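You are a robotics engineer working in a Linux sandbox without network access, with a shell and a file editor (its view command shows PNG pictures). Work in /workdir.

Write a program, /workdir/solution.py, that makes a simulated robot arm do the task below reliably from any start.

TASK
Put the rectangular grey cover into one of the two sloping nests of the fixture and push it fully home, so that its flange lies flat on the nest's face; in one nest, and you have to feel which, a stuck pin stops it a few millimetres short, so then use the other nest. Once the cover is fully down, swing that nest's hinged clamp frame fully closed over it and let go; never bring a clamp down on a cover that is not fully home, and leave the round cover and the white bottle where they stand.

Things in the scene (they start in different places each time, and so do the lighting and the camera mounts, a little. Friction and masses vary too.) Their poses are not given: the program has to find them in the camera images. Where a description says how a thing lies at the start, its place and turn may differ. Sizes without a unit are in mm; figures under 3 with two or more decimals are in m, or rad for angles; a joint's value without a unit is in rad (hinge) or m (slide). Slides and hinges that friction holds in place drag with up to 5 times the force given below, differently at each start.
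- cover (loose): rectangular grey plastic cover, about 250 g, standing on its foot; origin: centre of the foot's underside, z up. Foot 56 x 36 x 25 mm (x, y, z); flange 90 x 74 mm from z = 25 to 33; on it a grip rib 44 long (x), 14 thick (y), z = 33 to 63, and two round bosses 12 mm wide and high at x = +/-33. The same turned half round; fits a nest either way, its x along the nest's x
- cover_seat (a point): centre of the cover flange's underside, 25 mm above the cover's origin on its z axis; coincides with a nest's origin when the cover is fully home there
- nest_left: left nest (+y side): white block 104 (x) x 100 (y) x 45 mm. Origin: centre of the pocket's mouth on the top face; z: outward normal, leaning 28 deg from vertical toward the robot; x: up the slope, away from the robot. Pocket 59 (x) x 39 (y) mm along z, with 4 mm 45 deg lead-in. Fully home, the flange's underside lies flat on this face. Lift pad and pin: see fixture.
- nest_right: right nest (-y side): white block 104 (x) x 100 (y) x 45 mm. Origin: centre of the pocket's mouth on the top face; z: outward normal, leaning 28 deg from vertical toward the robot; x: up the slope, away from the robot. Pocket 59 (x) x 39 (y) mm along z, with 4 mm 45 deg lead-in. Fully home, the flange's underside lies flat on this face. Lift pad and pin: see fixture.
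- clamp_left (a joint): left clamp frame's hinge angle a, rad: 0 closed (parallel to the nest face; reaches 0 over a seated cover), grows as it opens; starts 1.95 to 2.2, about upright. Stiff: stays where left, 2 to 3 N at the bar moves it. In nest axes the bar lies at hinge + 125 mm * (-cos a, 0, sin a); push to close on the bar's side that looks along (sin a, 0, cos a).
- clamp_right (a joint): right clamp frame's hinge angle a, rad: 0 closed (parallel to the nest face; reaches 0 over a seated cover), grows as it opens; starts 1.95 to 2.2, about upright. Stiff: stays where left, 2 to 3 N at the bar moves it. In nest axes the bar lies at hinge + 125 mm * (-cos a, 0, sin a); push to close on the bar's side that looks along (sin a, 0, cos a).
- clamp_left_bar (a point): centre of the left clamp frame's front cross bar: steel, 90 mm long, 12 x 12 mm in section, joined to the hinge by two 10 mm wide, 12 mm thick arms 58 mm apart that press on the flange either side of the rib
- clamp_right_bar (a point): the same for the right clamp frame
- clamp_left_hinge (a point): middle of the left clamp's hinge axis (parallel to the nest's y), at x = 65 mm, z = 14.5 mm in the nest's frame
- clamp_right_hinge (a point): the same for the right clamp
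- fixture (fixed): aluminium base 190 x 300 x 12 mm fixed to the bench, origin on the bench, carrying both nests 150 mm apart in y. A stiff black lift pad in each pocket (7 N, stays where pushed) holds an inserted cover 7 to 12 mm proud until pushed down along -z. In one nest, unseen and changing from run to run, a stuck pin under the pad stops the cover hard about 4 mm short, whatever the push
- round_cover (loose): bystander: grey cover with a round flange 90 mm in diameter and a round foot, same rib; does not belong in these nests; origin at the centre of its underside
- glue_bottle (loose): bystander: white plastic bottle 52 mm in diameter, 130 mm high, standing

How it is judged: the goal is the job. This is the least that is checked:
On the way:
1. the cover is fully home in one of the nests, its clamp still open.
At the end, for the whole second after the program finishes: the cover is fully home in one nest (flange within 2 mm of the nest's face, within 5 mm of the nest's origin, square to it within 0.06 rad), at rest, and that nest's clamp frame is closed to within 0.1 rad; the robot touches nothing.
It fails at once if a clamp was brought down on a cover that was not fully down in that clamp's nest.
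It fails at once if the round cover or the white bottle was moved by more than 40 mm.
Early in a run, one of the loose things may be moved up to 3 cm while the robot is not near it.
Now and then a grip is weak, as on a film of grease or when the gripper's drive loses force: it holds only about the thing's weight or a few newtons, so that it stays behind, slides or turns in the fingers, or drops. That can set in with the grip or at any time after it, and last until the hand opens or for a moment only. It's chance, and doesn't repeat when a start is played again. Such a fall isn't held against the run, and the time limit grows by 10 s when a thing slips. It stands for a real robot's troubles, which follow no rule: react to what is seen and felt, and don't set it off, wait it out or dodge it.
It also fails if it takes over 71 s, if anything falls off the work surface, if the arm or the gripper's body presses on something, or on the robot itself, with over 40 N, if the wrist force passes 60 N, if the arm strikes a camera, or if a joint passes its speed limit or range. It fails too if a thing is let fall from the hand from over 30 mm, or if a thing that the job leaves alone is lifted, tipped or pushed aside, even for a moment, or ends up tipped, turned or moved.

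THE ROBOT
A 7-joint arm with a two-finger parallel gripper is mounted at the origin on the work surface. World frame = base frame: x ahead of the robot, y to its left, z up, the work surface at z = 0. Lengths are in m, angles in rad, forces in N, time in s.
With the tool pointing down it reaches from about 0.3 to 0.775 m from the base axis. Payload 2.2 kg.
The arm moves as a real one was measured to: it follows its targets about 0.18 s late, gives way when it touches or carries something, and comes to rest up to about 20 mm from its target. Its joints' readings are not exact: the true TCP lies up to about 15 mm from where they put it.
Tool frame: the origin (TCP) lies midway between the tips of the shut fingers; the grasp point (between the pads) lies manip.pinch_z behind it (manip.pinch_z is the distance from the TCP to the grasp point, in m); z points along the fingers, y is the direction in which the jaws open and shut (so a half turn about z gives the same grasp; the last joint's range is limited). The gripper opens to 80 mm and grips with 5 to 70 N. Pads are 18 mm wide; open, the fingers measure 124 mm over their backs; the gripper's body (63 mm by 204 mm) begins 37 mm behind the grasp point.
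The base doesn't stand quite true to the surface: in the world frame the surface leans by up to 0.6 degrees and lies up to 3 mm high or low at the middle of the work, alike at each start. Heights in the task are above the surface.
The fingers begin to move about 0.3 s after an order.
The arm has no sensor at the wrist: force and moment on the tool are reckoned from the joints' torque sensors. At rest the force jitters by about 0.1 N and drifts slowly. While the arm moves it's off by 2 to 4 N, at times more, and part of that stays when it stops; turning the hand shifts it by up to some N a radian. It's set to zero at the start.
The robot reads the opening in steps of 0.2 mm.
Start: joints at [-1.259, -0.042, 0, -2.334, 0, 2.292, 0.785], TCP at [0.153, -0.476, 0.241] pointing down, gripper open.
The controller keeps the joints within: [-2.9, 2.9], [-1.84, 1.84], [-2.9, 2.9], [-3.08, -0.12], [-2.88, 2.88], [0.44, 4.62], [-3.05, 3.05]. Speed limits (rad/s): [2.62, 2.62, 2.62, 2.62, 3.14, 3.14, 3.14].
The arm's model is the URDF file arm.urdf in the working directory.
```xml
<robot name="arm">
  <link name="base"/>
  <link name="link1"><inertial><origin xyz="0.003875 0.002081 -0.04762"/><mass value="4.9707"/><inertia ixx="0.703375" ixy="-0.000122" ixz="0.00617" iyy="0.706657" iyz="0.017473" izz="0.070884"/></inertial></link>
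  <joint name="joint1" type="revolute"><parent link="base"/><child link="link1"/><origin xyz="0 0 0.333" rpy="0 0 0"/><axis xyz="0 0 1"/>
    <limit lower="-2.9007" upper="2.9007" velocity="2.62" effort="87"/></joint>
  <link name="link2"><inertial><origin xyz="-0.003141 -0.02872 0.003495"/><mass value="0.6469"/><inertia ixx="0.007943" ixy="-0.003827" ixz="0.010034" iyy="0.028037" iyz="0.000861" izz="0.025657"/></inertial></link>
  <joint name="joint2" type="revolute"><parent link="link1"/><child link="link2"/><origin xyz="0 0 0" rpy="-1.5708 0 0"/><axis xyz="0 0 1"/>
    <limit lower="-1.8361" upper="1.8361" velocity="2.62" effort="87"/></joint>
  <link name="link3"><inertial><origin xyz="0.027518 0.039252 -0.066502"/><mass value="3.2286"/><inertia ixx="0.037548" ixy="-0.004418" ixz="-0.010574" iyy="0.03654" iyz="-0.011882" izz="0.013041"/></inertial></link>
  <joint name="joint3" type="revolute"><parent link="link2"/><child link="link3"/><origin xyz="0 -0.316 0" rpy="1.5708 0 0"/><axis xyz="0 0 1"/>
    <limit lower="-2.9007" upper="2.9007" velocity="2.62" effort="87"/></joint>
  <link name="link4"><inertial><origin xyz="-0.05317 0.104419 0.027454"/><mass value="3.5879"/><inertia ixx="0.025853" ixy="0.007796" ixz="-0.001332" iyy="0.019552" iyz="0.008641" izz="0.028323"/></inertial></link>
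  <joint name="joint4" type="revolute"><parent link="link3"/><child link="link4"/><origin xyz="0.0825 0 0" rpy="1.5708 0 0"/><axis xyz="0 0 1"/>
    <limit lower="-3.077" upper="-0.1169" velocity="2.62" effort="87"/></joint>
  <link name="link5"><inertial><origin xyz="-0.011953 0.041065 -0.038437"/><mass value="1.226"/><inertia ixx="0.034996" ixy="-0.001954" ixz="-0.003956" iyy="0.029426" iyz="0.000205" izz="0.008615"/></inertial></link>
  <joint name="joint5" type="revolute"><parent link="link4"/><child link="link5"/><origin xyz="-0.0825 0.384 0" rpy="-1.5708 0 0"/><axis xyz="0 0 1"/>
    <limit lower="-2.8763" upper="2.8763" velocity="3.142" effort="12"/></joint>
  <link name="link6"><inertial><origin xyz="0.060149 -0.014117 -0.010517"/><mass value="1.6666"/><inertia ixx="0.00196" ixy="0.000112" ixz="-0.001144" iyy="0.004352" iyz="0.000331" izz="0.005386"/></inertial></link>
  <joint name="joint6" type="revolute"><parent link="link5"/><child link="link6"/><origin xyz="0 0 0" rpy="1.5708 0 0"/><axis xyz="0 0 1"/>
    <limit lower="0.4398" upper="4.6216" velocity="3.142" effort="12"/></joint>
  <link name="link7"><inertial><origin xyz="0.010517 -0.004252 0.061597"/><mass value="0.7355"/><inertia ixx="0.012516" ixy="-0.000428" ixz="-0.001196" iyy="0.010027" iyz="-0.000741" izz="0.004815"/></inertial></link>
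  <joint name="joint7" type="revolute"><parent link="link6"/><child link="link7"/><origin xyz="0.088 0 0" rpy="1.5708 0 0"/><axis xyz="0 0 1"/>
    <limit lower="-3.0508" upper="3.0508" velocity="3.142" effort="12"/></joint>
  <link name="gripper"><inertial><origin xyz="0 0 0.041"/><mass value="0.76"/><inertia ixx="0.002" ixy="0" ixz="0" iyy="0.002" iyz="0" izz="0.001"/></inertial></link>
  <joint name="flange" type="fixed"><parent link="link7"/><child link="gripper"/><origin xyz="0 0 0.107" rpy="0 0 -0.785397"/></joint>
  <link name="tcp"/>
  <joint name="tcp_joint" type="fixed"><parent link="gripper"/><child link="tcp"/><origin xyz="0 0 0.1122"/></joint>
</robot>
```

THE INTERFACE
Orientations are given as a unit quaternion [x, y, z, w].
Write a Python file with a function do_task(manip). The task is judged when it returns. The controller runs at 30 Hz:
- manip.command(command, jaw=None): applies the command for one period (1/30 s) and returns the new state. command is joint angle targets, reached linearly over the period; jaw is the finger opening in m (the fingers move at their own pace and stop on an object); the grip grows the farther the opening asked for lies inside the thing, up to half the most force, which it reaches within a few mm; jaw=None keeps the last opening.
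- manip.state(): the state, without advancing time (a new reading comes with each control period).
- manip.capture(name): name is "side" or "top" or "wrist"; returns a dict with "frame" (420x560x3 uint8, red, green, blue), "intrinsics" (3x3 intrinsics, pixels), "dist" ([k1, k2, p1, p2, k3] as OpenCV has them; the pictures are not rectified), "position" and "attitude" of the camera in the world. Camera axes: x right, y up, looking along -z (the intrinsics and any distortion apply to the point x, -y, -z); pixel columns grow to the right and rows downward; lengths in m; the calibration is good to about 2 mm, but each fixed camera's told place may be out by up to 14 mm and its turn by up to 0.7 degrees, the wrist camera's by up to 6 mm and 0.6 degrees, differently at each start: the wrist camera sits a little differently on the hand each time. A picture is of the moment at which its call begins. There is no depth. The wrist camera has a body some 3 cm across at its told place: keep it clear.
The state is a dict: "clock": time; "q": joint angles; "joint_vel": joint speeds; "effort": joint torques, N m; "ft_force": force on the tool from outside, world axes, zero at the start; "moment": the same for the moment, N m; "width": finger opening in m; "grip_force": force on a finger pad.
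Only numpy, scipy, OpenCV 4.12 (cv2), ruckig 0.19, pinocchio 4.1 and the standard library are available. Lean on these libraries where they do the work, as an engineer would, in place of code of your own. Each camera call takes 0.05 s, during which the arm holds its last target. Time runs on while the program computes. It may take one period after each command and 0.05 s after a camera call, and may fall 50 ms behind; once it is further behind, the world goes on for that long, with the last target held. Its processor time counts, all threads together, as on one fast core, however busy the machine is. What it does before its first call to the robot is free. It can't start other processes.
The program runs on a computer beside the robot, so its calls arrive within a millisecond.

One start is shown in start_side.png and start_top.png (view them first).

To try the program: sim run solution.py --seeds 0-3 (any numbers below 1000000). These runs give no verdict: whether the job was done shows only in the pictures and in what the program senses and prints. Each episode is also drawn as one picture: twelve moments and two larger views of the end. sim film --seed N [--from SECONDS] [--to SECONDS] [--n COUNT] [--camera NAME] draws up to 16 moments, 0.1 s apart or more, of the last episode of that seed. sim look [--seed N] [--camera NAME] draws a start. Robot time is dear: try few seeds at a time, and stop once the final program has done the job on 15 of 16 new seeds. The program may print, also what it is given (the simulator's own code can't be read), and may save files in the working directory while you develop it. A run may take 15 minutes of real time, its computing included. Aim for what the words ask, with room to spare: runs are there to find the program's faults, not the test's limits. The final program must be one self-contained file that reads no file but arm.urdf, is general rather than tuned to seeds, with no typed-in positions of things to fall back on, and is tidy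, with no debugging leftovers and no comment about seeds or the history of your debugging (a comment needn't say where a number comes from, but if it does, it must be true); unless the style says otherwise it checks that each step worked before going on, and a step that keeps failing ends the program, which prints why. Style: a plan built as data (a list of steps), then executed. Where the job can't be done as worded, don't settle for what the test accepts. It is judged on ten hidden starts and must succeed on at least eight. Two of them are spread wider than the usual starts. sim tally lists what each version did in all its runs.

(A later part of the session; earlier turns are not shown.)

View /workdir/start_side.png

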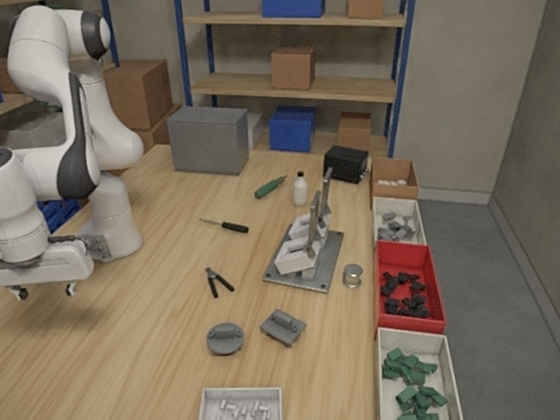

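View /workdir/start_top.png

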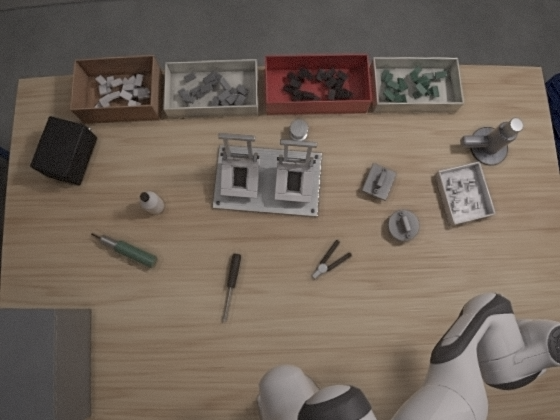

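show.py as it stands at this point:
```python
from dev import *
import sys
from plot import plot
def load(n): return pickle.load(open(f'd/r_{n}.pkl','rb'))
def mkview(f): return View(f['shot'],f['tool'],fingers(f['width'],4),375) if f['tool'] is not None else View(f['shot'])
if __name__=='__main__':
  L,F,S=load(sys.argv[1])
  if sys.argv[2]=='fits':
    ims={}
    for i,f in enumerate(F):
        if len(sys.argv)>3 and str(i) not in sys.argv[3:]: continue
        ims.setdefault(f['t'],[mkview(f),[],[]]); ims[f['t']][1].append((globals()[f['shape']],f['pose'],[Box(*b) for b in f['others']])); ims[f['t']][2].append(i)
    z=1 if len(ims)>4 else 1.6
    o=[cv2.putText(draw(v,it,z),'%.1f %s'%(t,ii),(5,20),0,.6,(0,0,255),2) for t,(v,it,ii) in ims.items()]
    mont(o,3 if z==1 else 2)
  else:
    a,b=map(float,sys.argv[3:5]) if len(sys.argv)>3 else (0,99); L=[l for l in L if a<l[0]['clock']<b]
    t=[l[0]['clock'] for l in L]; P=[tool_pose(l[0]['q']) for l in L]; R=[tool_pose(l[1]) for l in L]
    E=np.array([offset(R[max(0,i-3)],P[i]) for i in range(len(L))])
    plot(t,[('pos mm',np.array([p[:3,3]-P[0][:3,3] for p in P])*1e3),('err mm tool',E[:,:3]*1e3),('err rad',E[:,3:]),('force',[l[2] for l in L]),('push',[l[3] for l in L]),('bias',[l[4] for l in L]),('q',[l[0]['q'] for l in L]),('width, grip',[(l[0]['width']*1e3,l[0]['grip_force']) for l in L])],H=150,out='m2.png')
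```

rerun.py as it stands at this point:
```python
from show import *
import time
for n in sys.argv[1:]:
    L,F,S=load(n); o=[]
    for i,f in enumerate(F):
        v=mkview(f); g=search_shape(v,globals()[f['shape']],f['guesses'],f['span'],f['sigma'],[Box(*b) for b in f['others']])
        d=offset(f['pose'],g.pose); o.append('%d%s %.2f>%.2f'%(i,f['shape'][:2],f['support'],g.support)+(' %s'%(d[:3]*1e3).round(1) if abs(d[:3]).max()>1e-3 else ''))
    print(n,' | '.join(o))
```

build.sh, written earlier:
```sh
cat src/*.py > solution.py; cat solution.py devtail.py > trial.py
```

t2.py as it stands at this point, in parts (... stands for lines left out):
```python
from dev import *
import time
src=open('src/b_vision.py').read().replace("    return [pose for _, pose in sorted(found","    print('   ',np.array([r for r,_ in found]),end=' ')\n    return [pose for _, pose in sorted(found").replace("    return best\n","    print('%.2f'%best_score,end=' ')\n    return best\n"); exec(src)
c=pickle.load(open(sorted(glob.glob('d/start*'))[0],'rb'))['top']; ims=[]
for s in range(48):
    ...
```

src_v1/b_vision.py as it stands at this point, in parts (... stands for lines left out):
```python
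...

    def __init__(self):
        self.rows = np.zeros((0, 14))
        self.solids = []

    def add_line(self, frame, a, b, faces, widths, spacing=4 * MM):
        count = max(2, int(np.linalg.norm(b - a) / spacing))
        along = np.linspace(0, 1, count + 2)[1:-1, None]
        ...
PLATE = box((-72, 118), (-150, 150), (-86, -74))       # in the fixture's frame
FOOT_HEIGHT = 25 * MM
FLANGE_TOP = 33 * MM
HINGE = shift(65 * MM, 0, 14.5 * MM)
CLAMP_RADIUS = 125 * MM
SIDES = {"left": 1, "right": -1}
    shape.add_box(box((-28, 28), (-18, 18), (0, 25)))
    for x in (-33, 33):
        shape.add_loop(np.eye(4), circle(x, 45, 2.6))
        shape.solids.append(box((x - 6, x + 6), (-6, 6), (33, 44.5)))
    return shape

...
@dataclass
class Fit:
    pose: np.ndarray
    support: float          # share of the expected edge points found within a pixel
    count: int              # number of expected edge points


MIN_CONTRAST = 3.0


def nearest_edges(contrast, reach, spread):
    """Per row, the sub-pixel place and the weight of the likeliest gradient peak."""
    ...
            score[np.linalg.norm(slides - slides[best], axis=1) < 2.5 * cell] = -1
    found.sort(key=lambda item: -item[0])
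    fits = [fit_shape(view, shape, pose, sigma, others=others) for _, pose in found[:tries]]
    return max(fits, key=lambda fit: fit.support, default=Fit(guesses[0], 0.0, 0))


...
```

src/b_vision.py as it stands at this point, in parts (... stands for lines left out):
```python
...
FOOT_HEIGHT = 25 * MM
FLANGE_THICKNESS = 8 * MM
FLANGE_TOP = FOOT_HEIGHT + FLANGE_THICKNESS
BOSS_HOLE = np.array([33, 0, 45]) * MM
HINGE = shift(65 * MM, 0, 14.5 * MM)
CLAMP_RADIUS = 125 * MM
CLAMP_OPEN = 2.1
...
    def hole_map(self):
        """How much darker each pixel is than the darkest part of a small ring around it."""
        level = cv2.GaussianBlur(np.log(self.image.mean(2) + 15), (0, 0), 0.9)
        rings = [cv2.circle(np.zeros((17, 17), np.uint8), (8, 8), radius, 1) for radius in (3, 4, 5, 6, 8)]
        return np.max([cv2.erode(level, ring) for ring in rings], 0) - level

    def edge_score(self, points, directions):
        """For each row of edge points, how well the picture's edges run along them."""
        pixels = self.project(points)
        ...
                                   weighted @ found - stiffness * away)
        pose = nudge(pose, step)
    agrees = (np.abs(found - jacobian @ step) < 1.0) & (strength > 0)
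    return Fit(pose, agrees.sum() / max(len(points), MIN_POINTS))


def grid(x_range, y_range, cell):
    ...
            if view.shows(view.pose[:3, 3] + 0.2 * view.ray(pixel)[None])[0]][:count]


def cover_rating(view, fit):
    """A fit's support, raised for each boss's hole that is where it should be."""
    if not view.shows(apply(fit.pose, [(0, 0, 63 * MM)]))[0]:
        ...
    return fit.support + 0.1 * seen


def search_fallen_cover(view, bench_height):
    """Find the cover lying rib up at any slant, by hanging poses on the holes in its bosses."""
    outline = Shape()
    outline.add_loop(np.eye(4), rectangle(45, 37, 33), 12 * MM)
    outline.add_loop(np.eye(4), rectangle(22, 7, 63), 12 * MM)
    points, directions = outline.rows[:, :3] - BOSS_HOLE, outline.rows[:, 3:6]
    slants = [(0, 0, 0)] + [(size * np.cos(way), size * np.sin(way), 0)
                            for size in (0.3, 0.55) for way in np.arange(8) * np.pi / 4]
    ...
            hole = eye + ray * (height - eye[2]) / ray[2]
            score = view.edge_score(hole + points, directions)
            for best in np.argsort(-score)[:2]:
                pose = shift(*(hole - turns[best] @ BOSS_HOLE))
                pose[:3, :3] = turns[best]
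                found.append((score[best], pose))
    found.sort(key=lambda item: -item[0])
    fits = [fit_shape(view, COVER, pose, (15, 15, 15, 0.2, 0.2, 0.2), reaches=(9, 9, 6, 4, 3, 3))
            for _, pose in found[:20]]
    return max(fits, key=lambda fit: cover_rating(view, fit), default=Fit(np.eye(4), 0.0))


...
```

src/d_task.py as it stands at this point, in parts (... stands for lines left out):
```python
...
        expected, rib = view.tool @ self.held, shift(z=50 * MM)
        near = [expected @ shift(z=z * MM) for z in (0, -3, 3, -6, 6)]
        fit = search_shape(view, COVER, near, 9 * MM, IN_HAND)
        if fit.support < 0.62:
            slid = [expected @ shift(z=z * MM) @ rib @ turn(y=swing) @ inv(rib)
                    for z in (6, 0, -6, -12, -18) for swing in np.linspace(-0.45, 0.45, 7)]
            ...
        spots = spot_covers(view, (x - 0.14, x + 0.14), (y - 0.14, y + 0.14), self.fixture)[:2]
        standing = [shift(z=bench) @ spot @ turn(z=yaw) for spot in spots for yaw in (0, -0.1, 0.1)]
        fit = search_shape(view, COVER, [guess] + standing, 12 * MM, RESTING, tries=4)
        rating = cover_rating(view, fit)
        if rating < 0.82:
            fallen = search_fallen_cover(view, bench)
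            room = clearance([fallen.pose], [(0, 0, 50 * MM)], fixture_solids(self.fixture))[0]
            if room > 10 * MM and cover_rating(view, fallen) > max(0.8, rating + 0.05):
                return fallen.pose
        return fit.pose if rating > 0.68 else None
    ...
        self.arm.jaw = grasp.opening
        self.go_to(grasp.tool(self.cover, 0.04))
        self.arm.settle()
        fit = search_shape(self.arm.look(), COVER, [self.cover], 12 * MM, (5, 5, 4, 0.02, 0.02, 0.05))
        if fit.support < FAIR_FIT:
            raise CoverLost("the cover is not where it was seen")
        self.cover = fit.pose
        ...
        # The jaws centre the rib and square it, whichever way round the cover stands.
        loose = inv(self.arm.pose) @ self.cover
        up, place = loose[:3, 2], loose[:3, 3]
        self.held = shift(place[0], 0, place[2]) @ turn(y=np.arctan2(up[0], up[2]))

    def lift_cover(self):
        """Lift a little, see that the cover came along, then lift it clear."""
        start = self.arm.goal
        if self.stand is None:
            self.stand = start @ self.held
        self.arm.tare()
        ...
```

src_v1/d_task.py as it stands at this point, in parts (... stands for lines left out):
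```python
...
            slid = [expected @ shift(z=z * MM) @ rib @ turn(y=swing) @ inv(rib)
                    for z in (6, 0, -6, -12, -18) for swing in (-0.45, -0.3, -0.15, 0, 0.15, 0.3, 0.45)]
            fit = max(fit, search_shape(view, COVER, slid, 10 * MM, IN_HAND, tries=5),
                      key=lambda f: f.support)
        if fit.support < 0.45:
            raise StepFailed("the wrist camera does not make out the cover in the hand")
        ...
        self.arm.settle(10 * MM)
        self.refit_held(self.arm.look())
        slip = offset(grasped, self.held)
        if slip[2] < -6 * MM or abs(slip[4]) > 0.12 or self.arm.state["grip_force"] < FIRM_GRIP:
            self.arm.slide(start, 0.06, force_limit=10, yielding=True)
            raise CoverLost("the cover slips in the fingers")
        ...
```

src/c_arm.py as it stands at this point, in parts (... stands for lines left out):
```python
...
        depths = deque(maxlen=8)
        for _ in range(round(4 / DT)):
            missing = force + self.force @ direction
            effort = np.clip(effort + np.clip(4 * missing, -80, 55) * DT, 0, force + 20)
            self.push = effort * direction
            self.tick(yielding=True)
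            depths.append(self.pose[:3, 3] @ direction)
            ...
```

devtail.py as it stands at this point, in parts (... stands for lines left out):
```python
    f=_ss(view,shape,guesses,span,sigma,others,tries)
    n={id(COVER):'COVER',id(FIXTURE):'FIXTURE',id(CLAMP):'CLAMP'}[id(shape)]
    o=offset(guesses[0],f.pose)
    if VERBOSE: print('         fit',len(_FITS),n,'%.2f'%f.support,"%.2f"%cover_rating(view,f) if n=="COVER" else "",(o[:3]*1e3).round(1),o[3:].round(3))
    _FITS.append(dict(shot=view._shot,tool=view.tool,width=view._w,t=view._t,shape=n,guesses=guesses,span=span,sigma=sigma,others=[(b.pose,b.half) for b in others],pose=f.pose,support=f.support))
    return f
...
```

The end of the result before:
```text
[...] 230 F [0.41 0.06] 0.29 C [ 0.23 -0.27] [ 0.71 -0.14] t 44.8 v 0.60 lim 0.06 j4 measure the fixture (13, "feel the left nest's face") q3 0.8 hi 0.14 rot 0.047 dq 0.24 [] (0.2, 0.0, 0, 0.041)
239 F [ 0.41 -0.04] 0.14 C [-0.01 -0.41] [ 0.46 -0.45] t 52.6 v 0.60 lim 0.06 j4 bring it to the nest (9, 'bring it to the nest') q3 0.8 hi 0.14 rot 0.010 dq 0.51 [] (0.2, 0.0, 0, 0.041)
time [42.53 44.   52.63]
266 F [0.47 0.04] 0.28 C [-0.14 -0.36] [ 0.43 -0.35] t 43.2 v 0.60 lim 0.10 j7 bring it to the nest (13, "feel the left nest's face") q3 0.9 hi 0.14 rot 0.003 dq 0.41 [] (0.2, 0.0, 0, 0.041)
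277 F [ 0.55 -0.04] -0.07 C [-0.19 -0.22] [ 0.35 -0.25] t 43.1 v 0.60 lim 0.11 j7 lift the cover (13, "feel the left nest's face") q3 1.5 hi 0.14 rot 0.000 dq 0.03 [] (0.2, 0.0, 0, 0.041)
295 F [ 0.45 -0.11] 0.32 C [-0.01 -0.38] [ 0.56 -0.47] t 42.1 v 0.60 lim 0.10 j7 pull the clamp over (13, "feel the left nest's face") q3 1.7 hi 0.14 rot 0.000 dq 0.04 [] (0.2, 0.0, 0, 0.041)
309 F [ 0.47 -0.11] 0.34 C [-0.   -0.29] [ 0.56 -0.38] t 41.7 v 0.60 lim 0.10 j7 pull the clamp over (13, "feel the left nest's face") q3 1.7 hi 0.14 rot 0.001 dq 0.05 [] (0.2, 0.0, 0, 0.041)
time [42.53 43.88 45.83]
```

```bash
cd /workdir; sed -i '/^ *DEV[0-9]*(/d' src/*.py; sed -i '/^def DEV/d' devtail.py; sh build.sh; grep -n DEV solution.py; sim run trial.py --seeds 26,35,41,22,21,37 > out.txt 2>&1; cat out.txt
```

```text
seed 26: ran (41.13 s, 1.06 s of it while the program computed)
  peaks (forces smoothed over 0.04 s; joint_speed as a share of its limit): {'wrist_N': 44.2, 'joint_speed': 0.59}
  printed:
      0.0 s  survey the bench
      0.0 s  measure the fixture
             fit 0 FIXTURE 0.83  [ 36.6 -12.7  10.7] [-0.009 -0.003  0.018]
      2.9 s  feel the left nest's face
      7.0 s  measure the left nest
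             fit 1 FIXTURE 0.76  [-1.3  1.1 -0.8] [-0.002 -0.006 -0.004]
      7.2 s  feel the right nest's face
     11.1 s  measure the right nest
             fit 2 FIXTURE 0.74  [-0.5 -2.6 -2.4] [-0.005 -0.006  0.001]
     11.2 s  find the cover
             fit 3 COVER 0.77 0.97 [ 4.7  3.4 -2.3] [-0.008 -0.001 -0.035]
     13.7 s  reach for the cover
             fit 4 COVER 0.66 0.86 [1.3 2.  0.4] [-0.008 -0.005 -0.004]
     16.0 s  grip the cover
     16.8 s  lift the cover
             fit 5 COVER 0.73 0.73 [ 0.3 -1.9 -0.5] [-0.001 -0.013 -0.006]
     18.8 s  bring it to the nest
     20.9 s  line it up
             fit 6 COVER 0.85 0.95 [-0.8  0.1 -0.1] [ 0.003  0.019 -0.004]
     22.2 s  insert it
     24.1 s  push it home
     26.6 s    the right nest stops the flange -0.3 mm above its face
     26.6 s  check that it is home
             fit 7 COVER 0.64 0.84 [-1.4 -0.5 -1.4] [ 0.002 -0.002  0.001]
     27.6 s  pull the clamp over
     33.4 s  press the clamp shut
     38.5 s  check the clamp
     39.5 s    the bar was felt -1.3 mm above its closed place
     39.5 s  done
    log 0d6f2
seed 35: ran (41.38 s, 0.88 s of it while the program computed)
  peaks (forces smoothed over 0.04 s; joint_speed as a share of its limit): {'wrist_N': 44.26, 'joint_speed': 0.63}
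  printed:
      0.0 s  survey the bench
      0.0 s  measure the fixture
             fit 0 FIXTURE 0.72  [14.5 -1.2  2.9] [-0.004 -0.007  0.056]
      3.0 s  feel the left nest's face
      7.1 s  measure the left nest
             fit 1 FIXTURE 0.76  [-0.7  0.8 -0.9] [-0.001 -0.003 -0.002]
      7.2 s  feel the right nest's face
     11.1 s  measure the right nest
             fit 2 FIXTURE 0.69  [-0.7 -3.2 -0.8] [-0.002 -0.003  0.006]
     11.2 s  find the cover
             fit 3 COVER 0.76 0.96 [-13.9  18.8  -1.5] [0.012 0.004 0.042]
     13.6 s  reach for the cover
             fit 4 COVER 0.61 0.81 [-0.3 -3.4  2.3] [ 0.002 -0.001  0.003]
     15.8 s  grip the cover
     16.6 s  lift the cover
             fit 5 COVER 0.80 0.00 [-1.4  0.2  0.3] [-0.002 -0.011 -0.002]
     18.6 s  bring it to the nest
     20.7 s  line it up
             fit 6 COVER 0.83 0.00 [-0.7 -0.  -0.4] [0.    0.012 0.004]
     22.6 s  insert it
     24.6 s  push it home
     27.1 s    the right nest stops the flange -0.2 mm above its face
     27.1 s  check that it is home
             fit 7 COVER 0.79 0.99 [-1.7 -0.1 -0.6] [ 0.001 -0.003 -0.003]
     28.0 s  pull the clamp over
     33.7 s  press the clamp shut
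     38.9 s  check the clamp
     39.8 s    the bar was felt -2.1 mm above its closed place
     39.8 s  done
    log 14d8f
seed 41: ran (39.58 s, 0.44 s of it while the program computed)
  peaks (forces smoothed over 0.04 s; joint_speed as a share of its limit): {'wrist_N': 44.64, 'joint_speed': 0.6}
  printed:
      0.0 s  survey the bench
      0.0 s  measure the fixture
             fit 0 FIXTURE 0.76  [ 16.8 -14.3  10.8] [-0.009 -0.008  0.041]
      2.8 s  feel the left nest's face
      7.1 s  measure the left nest
             fit 1 FIXTURE 0.77  [-0.4  0.9 -1.2] [-0.003 -0.002 -0.004]
      7.2 s  feel the right nest's face
     11.3 s  measure the right nest
             fit 2 FIXTURE 0.66  [-2.8 -3.  -1.7] [-0.    -0.002  0.007]
     11.4 s  find the cover
             fit 3 COVER 0.78 0.98 [-17.7  -9.6   2.3] [0.    0.004 0.047]
     13.1 s  reach for the cover
             fit 4 COVER 0.71 0.91 [ 2.5  0.4 -0.2] [-0.002  0.003 -0.002]
     15.3 s  grip the cover
     16.1 s  lift the cover
             fit 5 COVER 0.74 0.84 [-1.4 -0.9 -1.3] [ 0.006 -0.006  0.   ]
     18.0 s  bring it to the nest
     19.4 s  line it up
             fit 6 COVER 0.81 0.91 [ 0.5  0.3 -0.2] [ 0.004 -0.013 -0.   ]
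     20.9 s  insert it
     22.8 s  push it home
     25.5 s    the right nest stops the flange -0.3 mm above its face
     25.5 s  check that it is home
             fit 7 COVER 0.73 0.93 [-0.9 -0.2 -1.5] [ 0.002 -0.005  0.004]
     26.4 s  pull the clamp over
     32.2 s  press the clamp shut
     37.3 s  check the clamp
     38.2 s    the bar was felt -0.3 mm above its closed place
     38.2 s  done
    log 6853f
seed 22: ran (40.28 s, 1.07 s of it while the program computed)
  peaks (forces smoothed over 0.04 s; joint_speed as a share of its limit): {'wrist_N': 43.09, 'joint_speed': 0.6}
  printed:
      0.0 s  survey the bench
      0.0 s  measure the fixture
             fit 0 FIXTURE 0.67  [12.5  2.8  5.3] [-0.008 -0.007  0.056]
      3.0 s  feel the left nest's face
      7.1 s  measure the left nest
             fit 1 FIXTURE 0.69  [ 0.5  0.5 -1. ] [-0.    -0.001  0.002]
      7.2 s  feel the right nest's face
     11.2 s  measure the right nest
             fit 2 FIXTURE 0.68  [-2.7 -3.2 -0.8] [0.001 0.003 0.006]
     11.3 s  find the cover
             fit 3 COVER 0.73 0.93 [-25.9  11.3  -1.2] [0.    0.008 0.003]
     13.6 s  reach for the cover
             fit 4 COVER 0.64 0.84 [ 2.5 -1.   1.3] [ 0.008 -0.002 -0.002]
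     15.9 s  grip the cover
     16.7 s  lift the cover
             fit 5 COVER 0.77 0.00 [-0.9 -0.2 -0.4] [0.005 0.014 0.002]
     18.6 s  bring it to the nest
     20.8 s  line it up
             fit 6 COVER 0.85 0.00 [ 0.6  0.1 -0. ] [ 0.001 -0.015  0.   ]
     22.1 s  insert it
     24.0 s  push it home
     26.4 s    the right nest stops the flange -0.2 mm above its face
     26.4 s  check that it is home
             fit 7 COVER 0.68 0.88 [-0.9 -0.6 -1.3] [-0.001 -0.002 -0.005]
     27.4 s  pull the clamp over
     33.1 s  press the clamp shut
     37.9 s  check the clamp
     38.9 s    the bar was felt -1.6 mm above its closed place
     38.9 s  done
    log 4cc8c
seed 21: ran (41.98 s, 0.68 s of it while the program computed)
  peaks (forces smoothed over 0.04 s; joint_speed as a share of its limit): {'wrist_N': 44.35, 'joint_speed': 0.6}
  printed:
      0.0 s  survey the bench
      0.0 s  measure the fixture
             fit 0 FIXTURE 0.75  [ -6.8 -15.4   6.9] [ 0.001 -0.011  0.052]
      2.6 s  feel the left nest's face
      6.8 s  measure the left nest
             fit 1 FIXTURE 0.69  [-0.7  0.6 -2.3] [ 0.001 -0.     0.001]
      7.0 s  feel the right nest's face
     11.0 s  measure the right nest
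             fit 2 FIXTURE 0.73  [-1.4 -4.2  0.9] [-0.     0.002  0.006]
     11.2 s  find the cover
             fit 3 COVER 0.62 0.82 [-33.9  19.3   2. ] [0.004 0.008 0.007]
     13.8 s  reach for the cover
             fit 4 COVER 0.53 0.53 [ 6.8  0.4 -5.2] [ 0.006  0.004 -0.007]
     16.1 s  grip the cover
     16.9 s  lift the cover
             fit 5 COVER 0.71 0.71 [ 5.4 -2.1  3.9] [ 0.001 -0.044  0.003]
     18.8 s  bring it to the nest
     21.2 s  line it up
             fit 6 COVER 0.83 0.00 [-1.1  1.2  2. ] [ 0.001  0.036 -0.002]
     23.0 s  insert it
     25.0 s  push it home
     27.5 s    the right nest stops the flange -0.3 mm above its face
     27.5 s  check that it is home
             fit 7 COVER 0.60 0.80 [-0.6 -1.3 -0.9] [ 0.001  0.001 -0.01 ]
     28.5 s  pull the clamp over
     34.3 s  press the clamp shut
     39.6 s  check the clamp
     40.6 s    the bar was felt -1.0 mm above its closed place
     40.6 s  done
    log f56b2
seed 37: ran (47.92 s, 0.48 s of it while the program computed)
  peaks (forces smoothed over 0.04 s; joint_speed as a share of its limit): {'wrist_N': 45.75, 'joint_speed': 0.59}
  printed:
      0.0 s  survey the bench
      0.0 s  measure the fixture
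             fit 0 FIXTURE 0.82  [ 2.9 -5.   2.5] [0.003 0.001 0.057]
      2.8 s  feel the left nest's face
      6.8 s  measure the left nest
             fit 1 FIXTURE 0.71  [-0.6  1.2 -1.2] [ 0.001 -0.001  0.002]
      6.9 s  feel the right nest's face
     10.8 s  measure the right nest
             fit 2 FIXTURE 0.70  [-1.3 -4.   0.4] [-0.01  -0.    -0.002]
     10.9 s  find the cover
             fit 3 COVER 0.73 0.93 [-35.3  28.6  -2.9] [-0.008  0.014 -0.044]
     12.8 s  reach for the cover
             fit 4 COVER 0.66 0.86 [ 3.2 -0.3  3.2] [-0.003  0.001 -0.002]
     15.1 s  grip the cover
     15.8 s  lift the cover
             fit 5 COVER 0.76 0.76 [-0.7 -2.7 -0.1] [-0.003 -0.004 -0.003]
     17.8 s  bring it to the nest
     19.6 s  line it up
             fit 6 COVER 0.77 0.77 [-0.6  0.1 -0.2] [ 0.002  0.015 -0.002]
     21.4 s  insert it
     22.9 s  push it home
     25.5 s    the right nest stops the flange 9.6 mm above its face
     25.5 s    the cover does not go home in this nest
     25.5 s  grip the cover
     26.1 s  lift the cover
             fit 7 COVER 0.65 0.65 [-1.7 -2.6 -3.2] [ 0.004  0.011 -0.002]
     27.4 s  bring it to the nest
     28.6 s  line it up
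             fit 8 COVER 0.74 0.74 [ 0.  -0.   0.1] [-0.001  0.     0.002]
     29.4 s  insert it
     31.4 s  push it home
     33.9 s    the left nest stops the flange -0.3 mm above its face
     33.9 s  check that it is home
             fit 9 COVER 0.67 0.87 [-1.6  0.1 -1.2] [ 0.003  0.001 -0.004]
     34.8 s  pull the clamp over
     40.5 s  press the clamp shut
     45.7 s  check the clamp
     46.6 s    the bar was felt -1.7 mm above its closed place
     46.6 s  done
    log 22a0c
seed 21 drawn, picture: /workdir/pics/film_32_21.png
seed 22 drawn, picture: /workdir/pics/film_32_22.png
seed 26 drawn, picture: /workdir/pics/film_32_26.png
seed 35 drawn, picture: /workdir/pics/film_32_35.png
seed 37 drawn, picture: /workdir/pics/film_32_37.png
seed 41 drawn, picture: /workdir/pics/film_32_41.png
6 run
```

```bash
cd /workdir; python show.py f56b2 fits 3 4 5 7; python -c "
import cv2,numpy as np
I=[cv2.imread(f'pics/film_32_{s}.png')[675:] for s in (21,22,26,35,37,41)]
cv2.imwrite('m2.png',cv2.resize(np.vstack([np.hstack(I[i:i+2]) for i in (0,2,4)]),None,fx=.8,fy=.8,interpolation=cv2.INTER_AREA))"
```

View /workdir/m.png

View /workdir/m2.png

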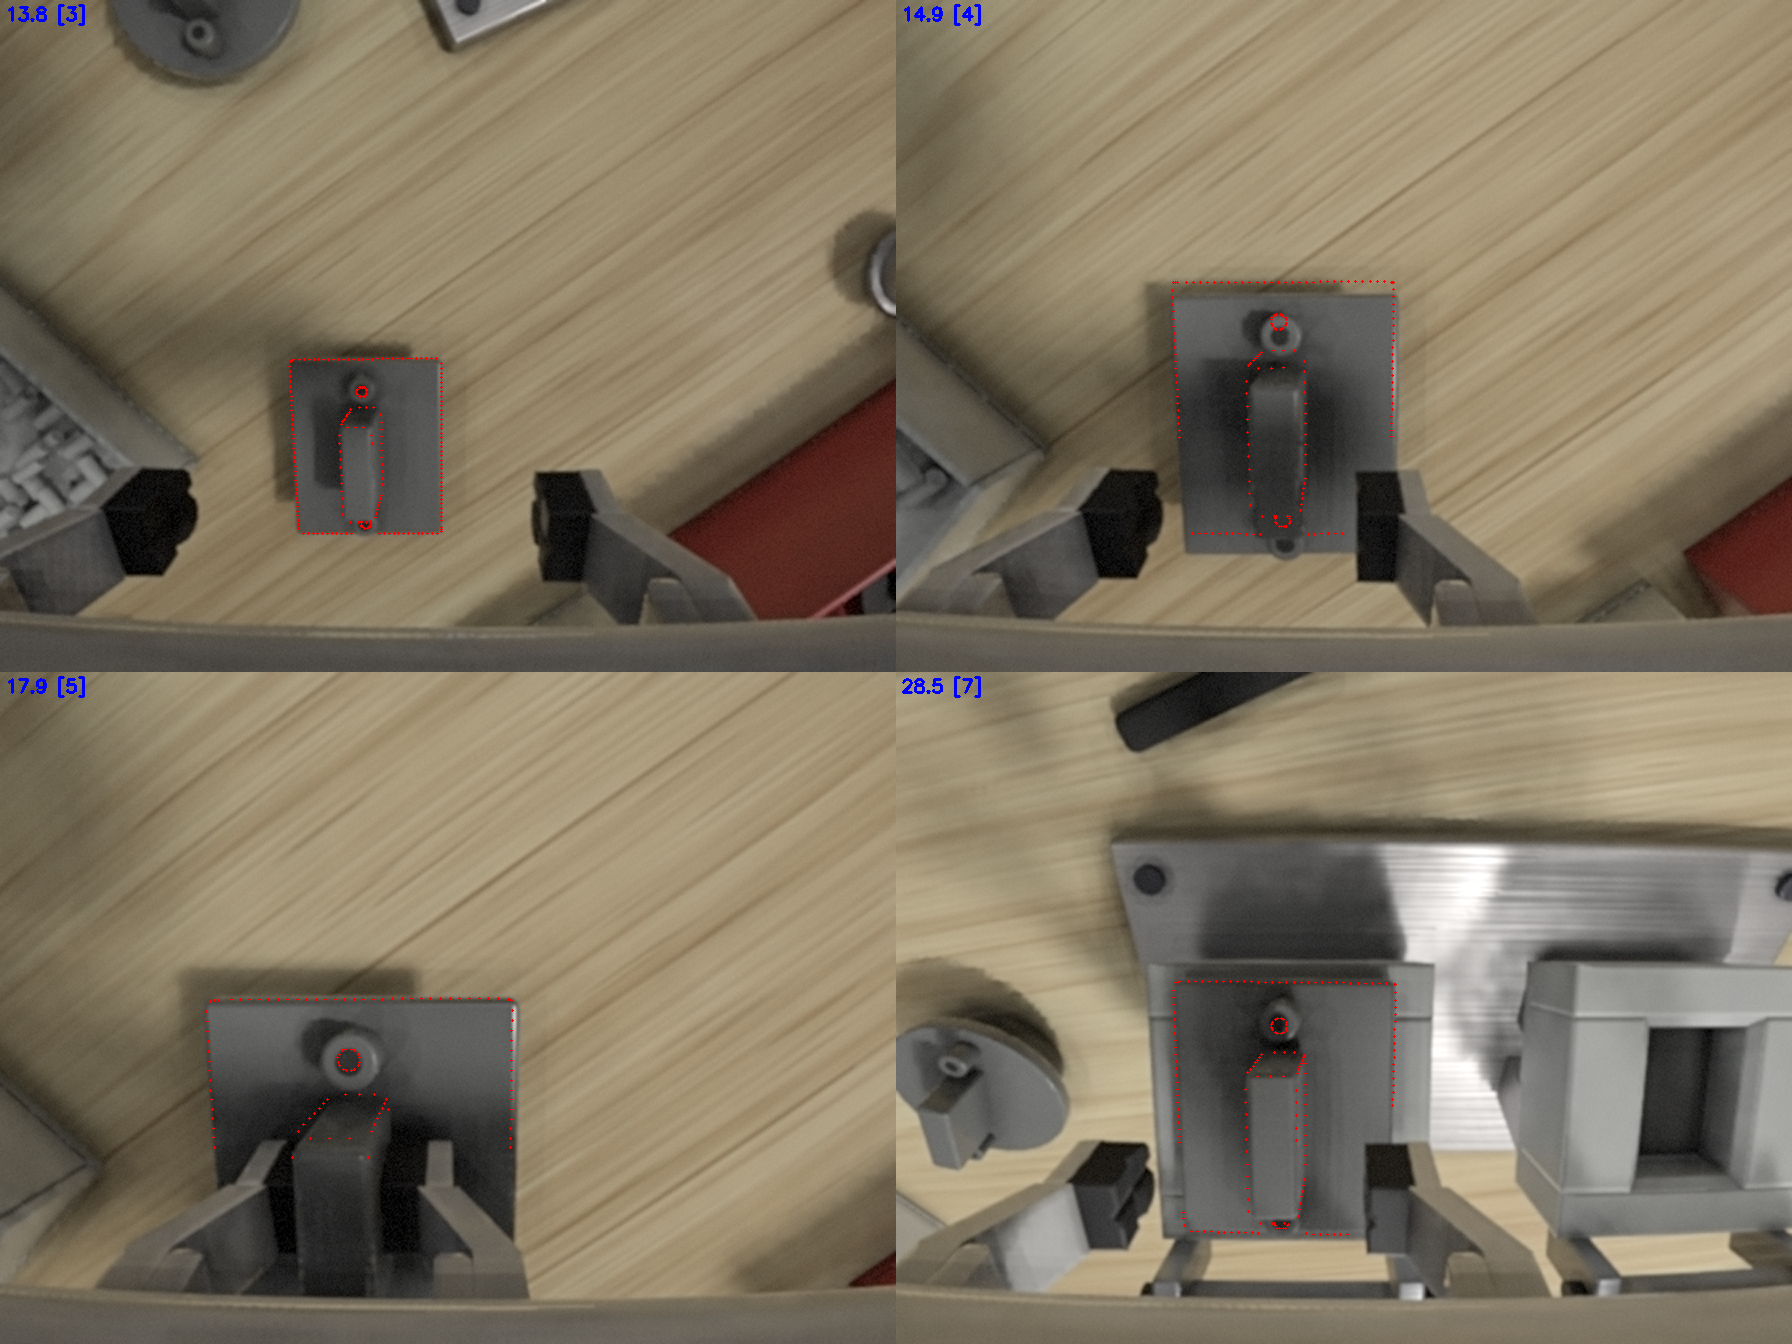

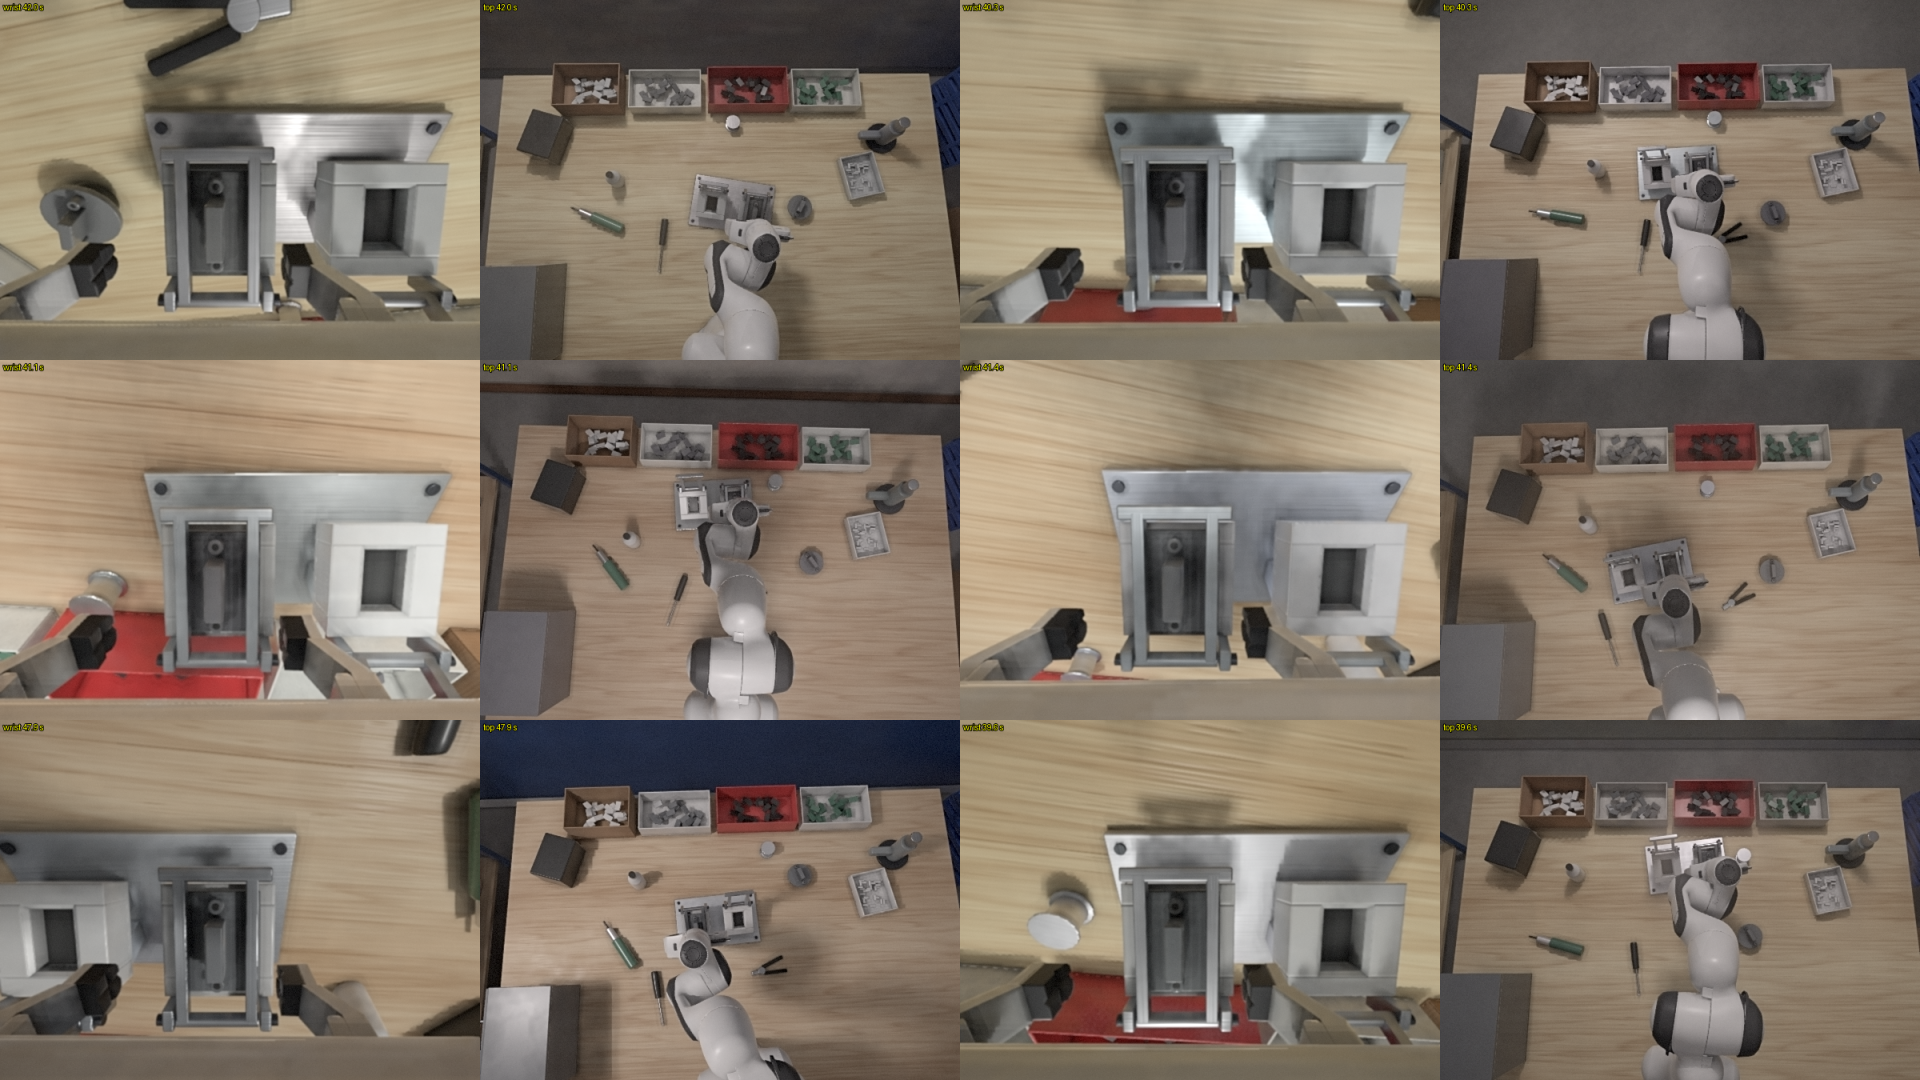

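```bash
cd /workdir; cat > drag.py <<'E'
from show import *
import os
for p in sorted(glob.glob('d/r_*'),key=os.path.getmtime)[-int(sys.argv[1]):]:
    L,F,S=pickle.load(open(p,'rb')); FF=[f for f in F if f['shape']=='FIXTURE']; Fx=FF[0]['pose']
    P=np.array([tool_pose(l[0]['q'])[:3,3] for l in L]); Fo=np.array([l[2] for l in L]); w=np.array([l[0]['width'] for l in L]); v=np.gradient(P,axis=0)*30
    n=(Fx@turn(y=-SLOPE))[:3,2]; o=[]
    for side in SIDES:
        l=apply(inv(Fx@nest_frame(side)),P); k=(abs(l[:,1])<.02)&(abs(l[:,0])<.02)&(l[:,2]<.03)&(w<.025)&(w>.01)&(v@n<-.012)&(Fo@n>4)
        if k.sum()>2: o.append('%s pad %.0f'%(side,np.median(Fo[k]@n)))
    k=(w<.003)&(np.linalg.norm(v,axis=1)>.04)&(np.linalg.norm([l[3] for l in L],axis=1)>1)
    print(p,o,'clamp %.0f'%np.median(np.linalg.norm(Fo[k],axis=1)) if k.sum() else '')
E
python drag.py 30
python - <<'E'
def rep(a,b):
    global s
    assert s.count(a)>=1,a
    s=s.replace(a,b)
s=open('src/b_vision.py').read()
rep("        self.solids = []\n","        self.solids = []\n        self.holes = []\n")
rep("        shape.solids.append(box((x - 6","        shape.holes.append(np.array([x, 0, 45]) * MM)\n        shape.solids.append(box((x - 6")
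rep("BOSS_HOLE = np.array([33, 0, 45]) * MM\n","")
rep('''found within a pixel
''','''found within a pixel
    holes: int = 0          # how many of the shape's holes show where they should

    @property
    def rating(self):
        return self.support + 0.1 * self.holes
''')
rep('''    return Fit(pose, agrees.sum() / max(len(points), MIN_POINTS))
''','''    holes = sum(view.shows_hole(apply(pose, hole)) for hole in shape.holes)
    return Fit(pose, agrees.sum() / max(len(points), MIN_POINTS), holes)
''')
rep("return max(fits, key=lambda fit: fit.support,","return max(fits, key=lambda fit: fit.rating,")
rep('''    def edge_score(''','''    def shows_hole(self, point):
        x, y = np.rint(self.project(point)).astype(int)
        return bool(self.shows(point[None])[0] and self.hole_map[y - 2:y + 3, x - 2:x + 3].max() > 0.05)

    def edge_score(''')
rep("np.zeros((17, 17), np.uint8), (8, 8), radius, 1) for radius in (3, 4, 5, 6, 8)]","np.zeros((21, 21), np.uint8), (10, 10), radius, 1)\n                 for radius in (3, 4, 5, 6, 8, 10)]")
i=s.index("def cover_rating"); j=s.index("def search_fallen")
s=s[:i]+s[j:]
rep("outline.rows[:, :3] - BOSS_HOLE","outline.rows[:, :3] - COVER.holes[0]"); rep("@ BOSS_HOLE","@ COVER.holes[0]")
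rep("    return max(fits, key=lambda fit: cover_rating(view, fit),","    fits = [fit for fit in fits if view.shows(apply(fit.pose, [RIB_TOP]))[0]]\n    return max(fits, key=lambda fit: fit.rating,")
rep("HINGE = shift","RIB_TOP = (0, 0, 63 * MM)\nHINGE = shift")
open('src/b_vision.py','w').write(s)
s=open('src/d_task.py').read()
rep('''        rating = cover_rating(view, fit)
        if rating < 0.82:''','''        rating = fit.rating * view.shows(apply(fit.pose, [RIB_TOP]))[0]
        if rating < 0.82:''')
rep("cover_rating(view, fallen)","fallen.rating")
rep("key=lambda f: f.support)","key=lambda f: f.rating)")
rep("        if fit.support < 0.62:","        if fit.rating < 0.7:")
rep('''        fit = search_shape(self.arm.look(), COVER, [self.cover], 12 * MM, (5, 5, 4, 0.02, 0.02, 0.05))
        if fit.support < FAIR_FIT:''','''        guesses = [self.cover @ shift(z=z * MM) for z in (0, -4, 4)]
        fit = search_shape(self.arm.look(), COVER, guesses, 15 * MM, (5, 5, 4, 0.02, 0.02, 0.05), tries=5)
        if fit.rating < GOOD_FIT:''')
rep('''turn(y=np.arctan2(up[0], up[2]))
''','''turn(y=np.arctan2(up[0], up[2]))
        try:
            self.refit_held(self.arm.look())
        except StepFailed as failure:
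            raise CoverLost(failure) from None
''')
rep("slip[2] < -6 * MM","slip[2] < -5 * MM")
open('src/d_task.py','w').write(s)
s=open('src/c_arm.py').read()
rep('''            effort = np.clip(effort + np.clip(4 * missing, -80, 55) * DT, 0, force + 20)
''','''            running = len(depths) > 1 and depths[-1] - depths[-2] > 0.03 * DT
            effort = np.clip(effort + np.clip(4 * missing, -80, 0 if running else 55) * DT, 0, force + 20)
''')
open('src/c_arm.py','w').write(s)
E
sed -i 's/"%.2f"%cover_rating(view,f) if n=="COVER" else ""/f.holes/' devtail.py
cat > rerun.py <<'E'
from show import *
import os
for p in sorted(glob.glob('d/r_*'),key=os.path.getmtime)[-16:]:
    L,F,S=pickle.load(open(p,'rb')); o=[]
    for i,f in enumerate(F):
        if f['shape']!='COVER': continue
        G=f['guesses']; tr=3
        if len(G)==1 and f['span']>.01: G=[G[0]@shift(z=z*MM) for z in (0,-4,4)]; tr=5
        v=mkview(f); g=search_shape(v,COVER,G,f['span'],f['sigma'],tries=tr)
        d=offset(f['pose'],g.pose); o.append('%d %.2f+%d'%(i,g.support,g.holes)+(' %s'%(d[:3]*1e3).round(1) if abs(d[:3]).max()>1.5e-3 else ''))
    print(p[4:9],' | '.join(o))
E
python rerun.py
```

```text
d/r_b8099.pkl ['left pad 8', 'right pad 7'] clamp 8
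d/r_0db9b.pkl ['left pad 9', 'right pad 7'] clamp 5
d/r_74941.pkl ['left pad 7'] clamp 6
d/r_39e27.pkl ['left pad 8'] clamp 10
d/r_194ec.pkl ['right pad 8'] clamp 5
d/r_8c91d.pkl ['right pad 7'] clamp 6
d/r_c9113.pkl ['left pad 7', 'right pad 6'] clamp 9
d/r_d3140.pkl ['left pad 7', 'right pad 8'] clamp 5
d/r_34d8a.pkl [] 
d/r_27641.pkl [] 
d/r_e9819.pkl [] 
d/r_300a5.pkl [] 
d/r_1d8fc.pkl [] 
d/r_fb8c3.pkl [] 
d/r_ccffe.pkl ['right pad 10'] clamp 3
d/r_2004c.pkl ['left pad 8', 'right pad 8'] clamp 7
d/r_6853f.pkl ['right pad 6'] clamp 3
d/r_4cc8c.pkl ['right pad 8'] clamp 7
d/r_14d8f.pkl ['right pad 8'] clamp 5
d/r_0d6f2.pkl ['right pad 9'] clamp 3
d/r_f56b2.pkl ['right pad 8'] clamp 6
d/r_22a0c.pkl ['left pad 8'] clamp 8
c9113 1 0.77+2 | 2 0.77+2 | 3 0.79+1 | 4 0.85+1 | 6 0.74+1 | 7 0.82+1 | 9 0.79+1 | 12 0.73+2
d3140 1 0.71+2 | 2 0.68+2 | 3 0.83+1 | 4 0.76+2 | 5 0.72+2 | 6 0.82+1 | 7 0.73+1 | 9 0.84+1 | 10 0.80+1 | 13 0.74+2
34d8a 1 0.74+2 | 2 0.80+2 | 3 0.80+1
27641 1 0.75+2 | 2 0.65+2 | 3 0.73+1
e9819 1 0.77+2 | 2 0.74+2 | 3 0.70+1
300a5 1 0.76+2 | 2 0.74+2 | 3 0.74+1
1d8fc 3 0.72+2 | 4 0.79+2 | 5 0.84+1 | 6 0.42+0 | 7 0.38+0 | 8 0.48+0
fb8c3 3 0.70+2 | 4 0.72+2 | 5 0.69+1 | 6 0.68+0 | 7 0.42+0 | 8 0.29+0 [-6.1 12.3  4.4] | 9 0.43+0 [11.  -0.6 -9.1]
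ccffe 3 0.72+0 | 4 0.73+1 | 5 0.75+1 | 6 0.83+2 | 7 0.70+1 | 8 0.81+1 | 9 0.72+1 | 10 0.66+2
2004c 3 0.78+2 | 4 0.76+2 | 5 0.84+1 | 6 0.48+1 | 7 0.64+0 | 8 0.67+2 | 9 0.64+1 | 10 0.78+1 | 11 0.67+1 | 12 0.83+1 | 13 0.80+2
6853f 3 0.78+2 | 4 0.74+2 | 5 0.74+1 | 6 0.81+1 | 7 0.73+2
4cc8c 3 0.73+2 | 4 0.64+2 | 5 0.77+1 | 6 0.85+1 | 7 0.68+2
14d8f 3 0.76+2 | 4 0.72+2 [ 1.7  0.2 -0.1] | 5 0.80+1 | 6 0.83+1 | 7 0.79+2
0d6f2 3 0.77+2 | 4 0.71+2 | 5 0.73+1 | 6 0.85+1 | 7 0.64+2
f56b2 3 0.62+2 | 4 0.58+2 [-3.7 -0.9  6.8] | 5 0.71+1 | 6 0.83+1 | 7 0.60+2
22a0c 3 0.73+2 | 4 0.68+2 | 5 0.76+1 | 6 0.77+1 | 7 0.65+1 | 8 0.74+1 | 9 0.67+2
```

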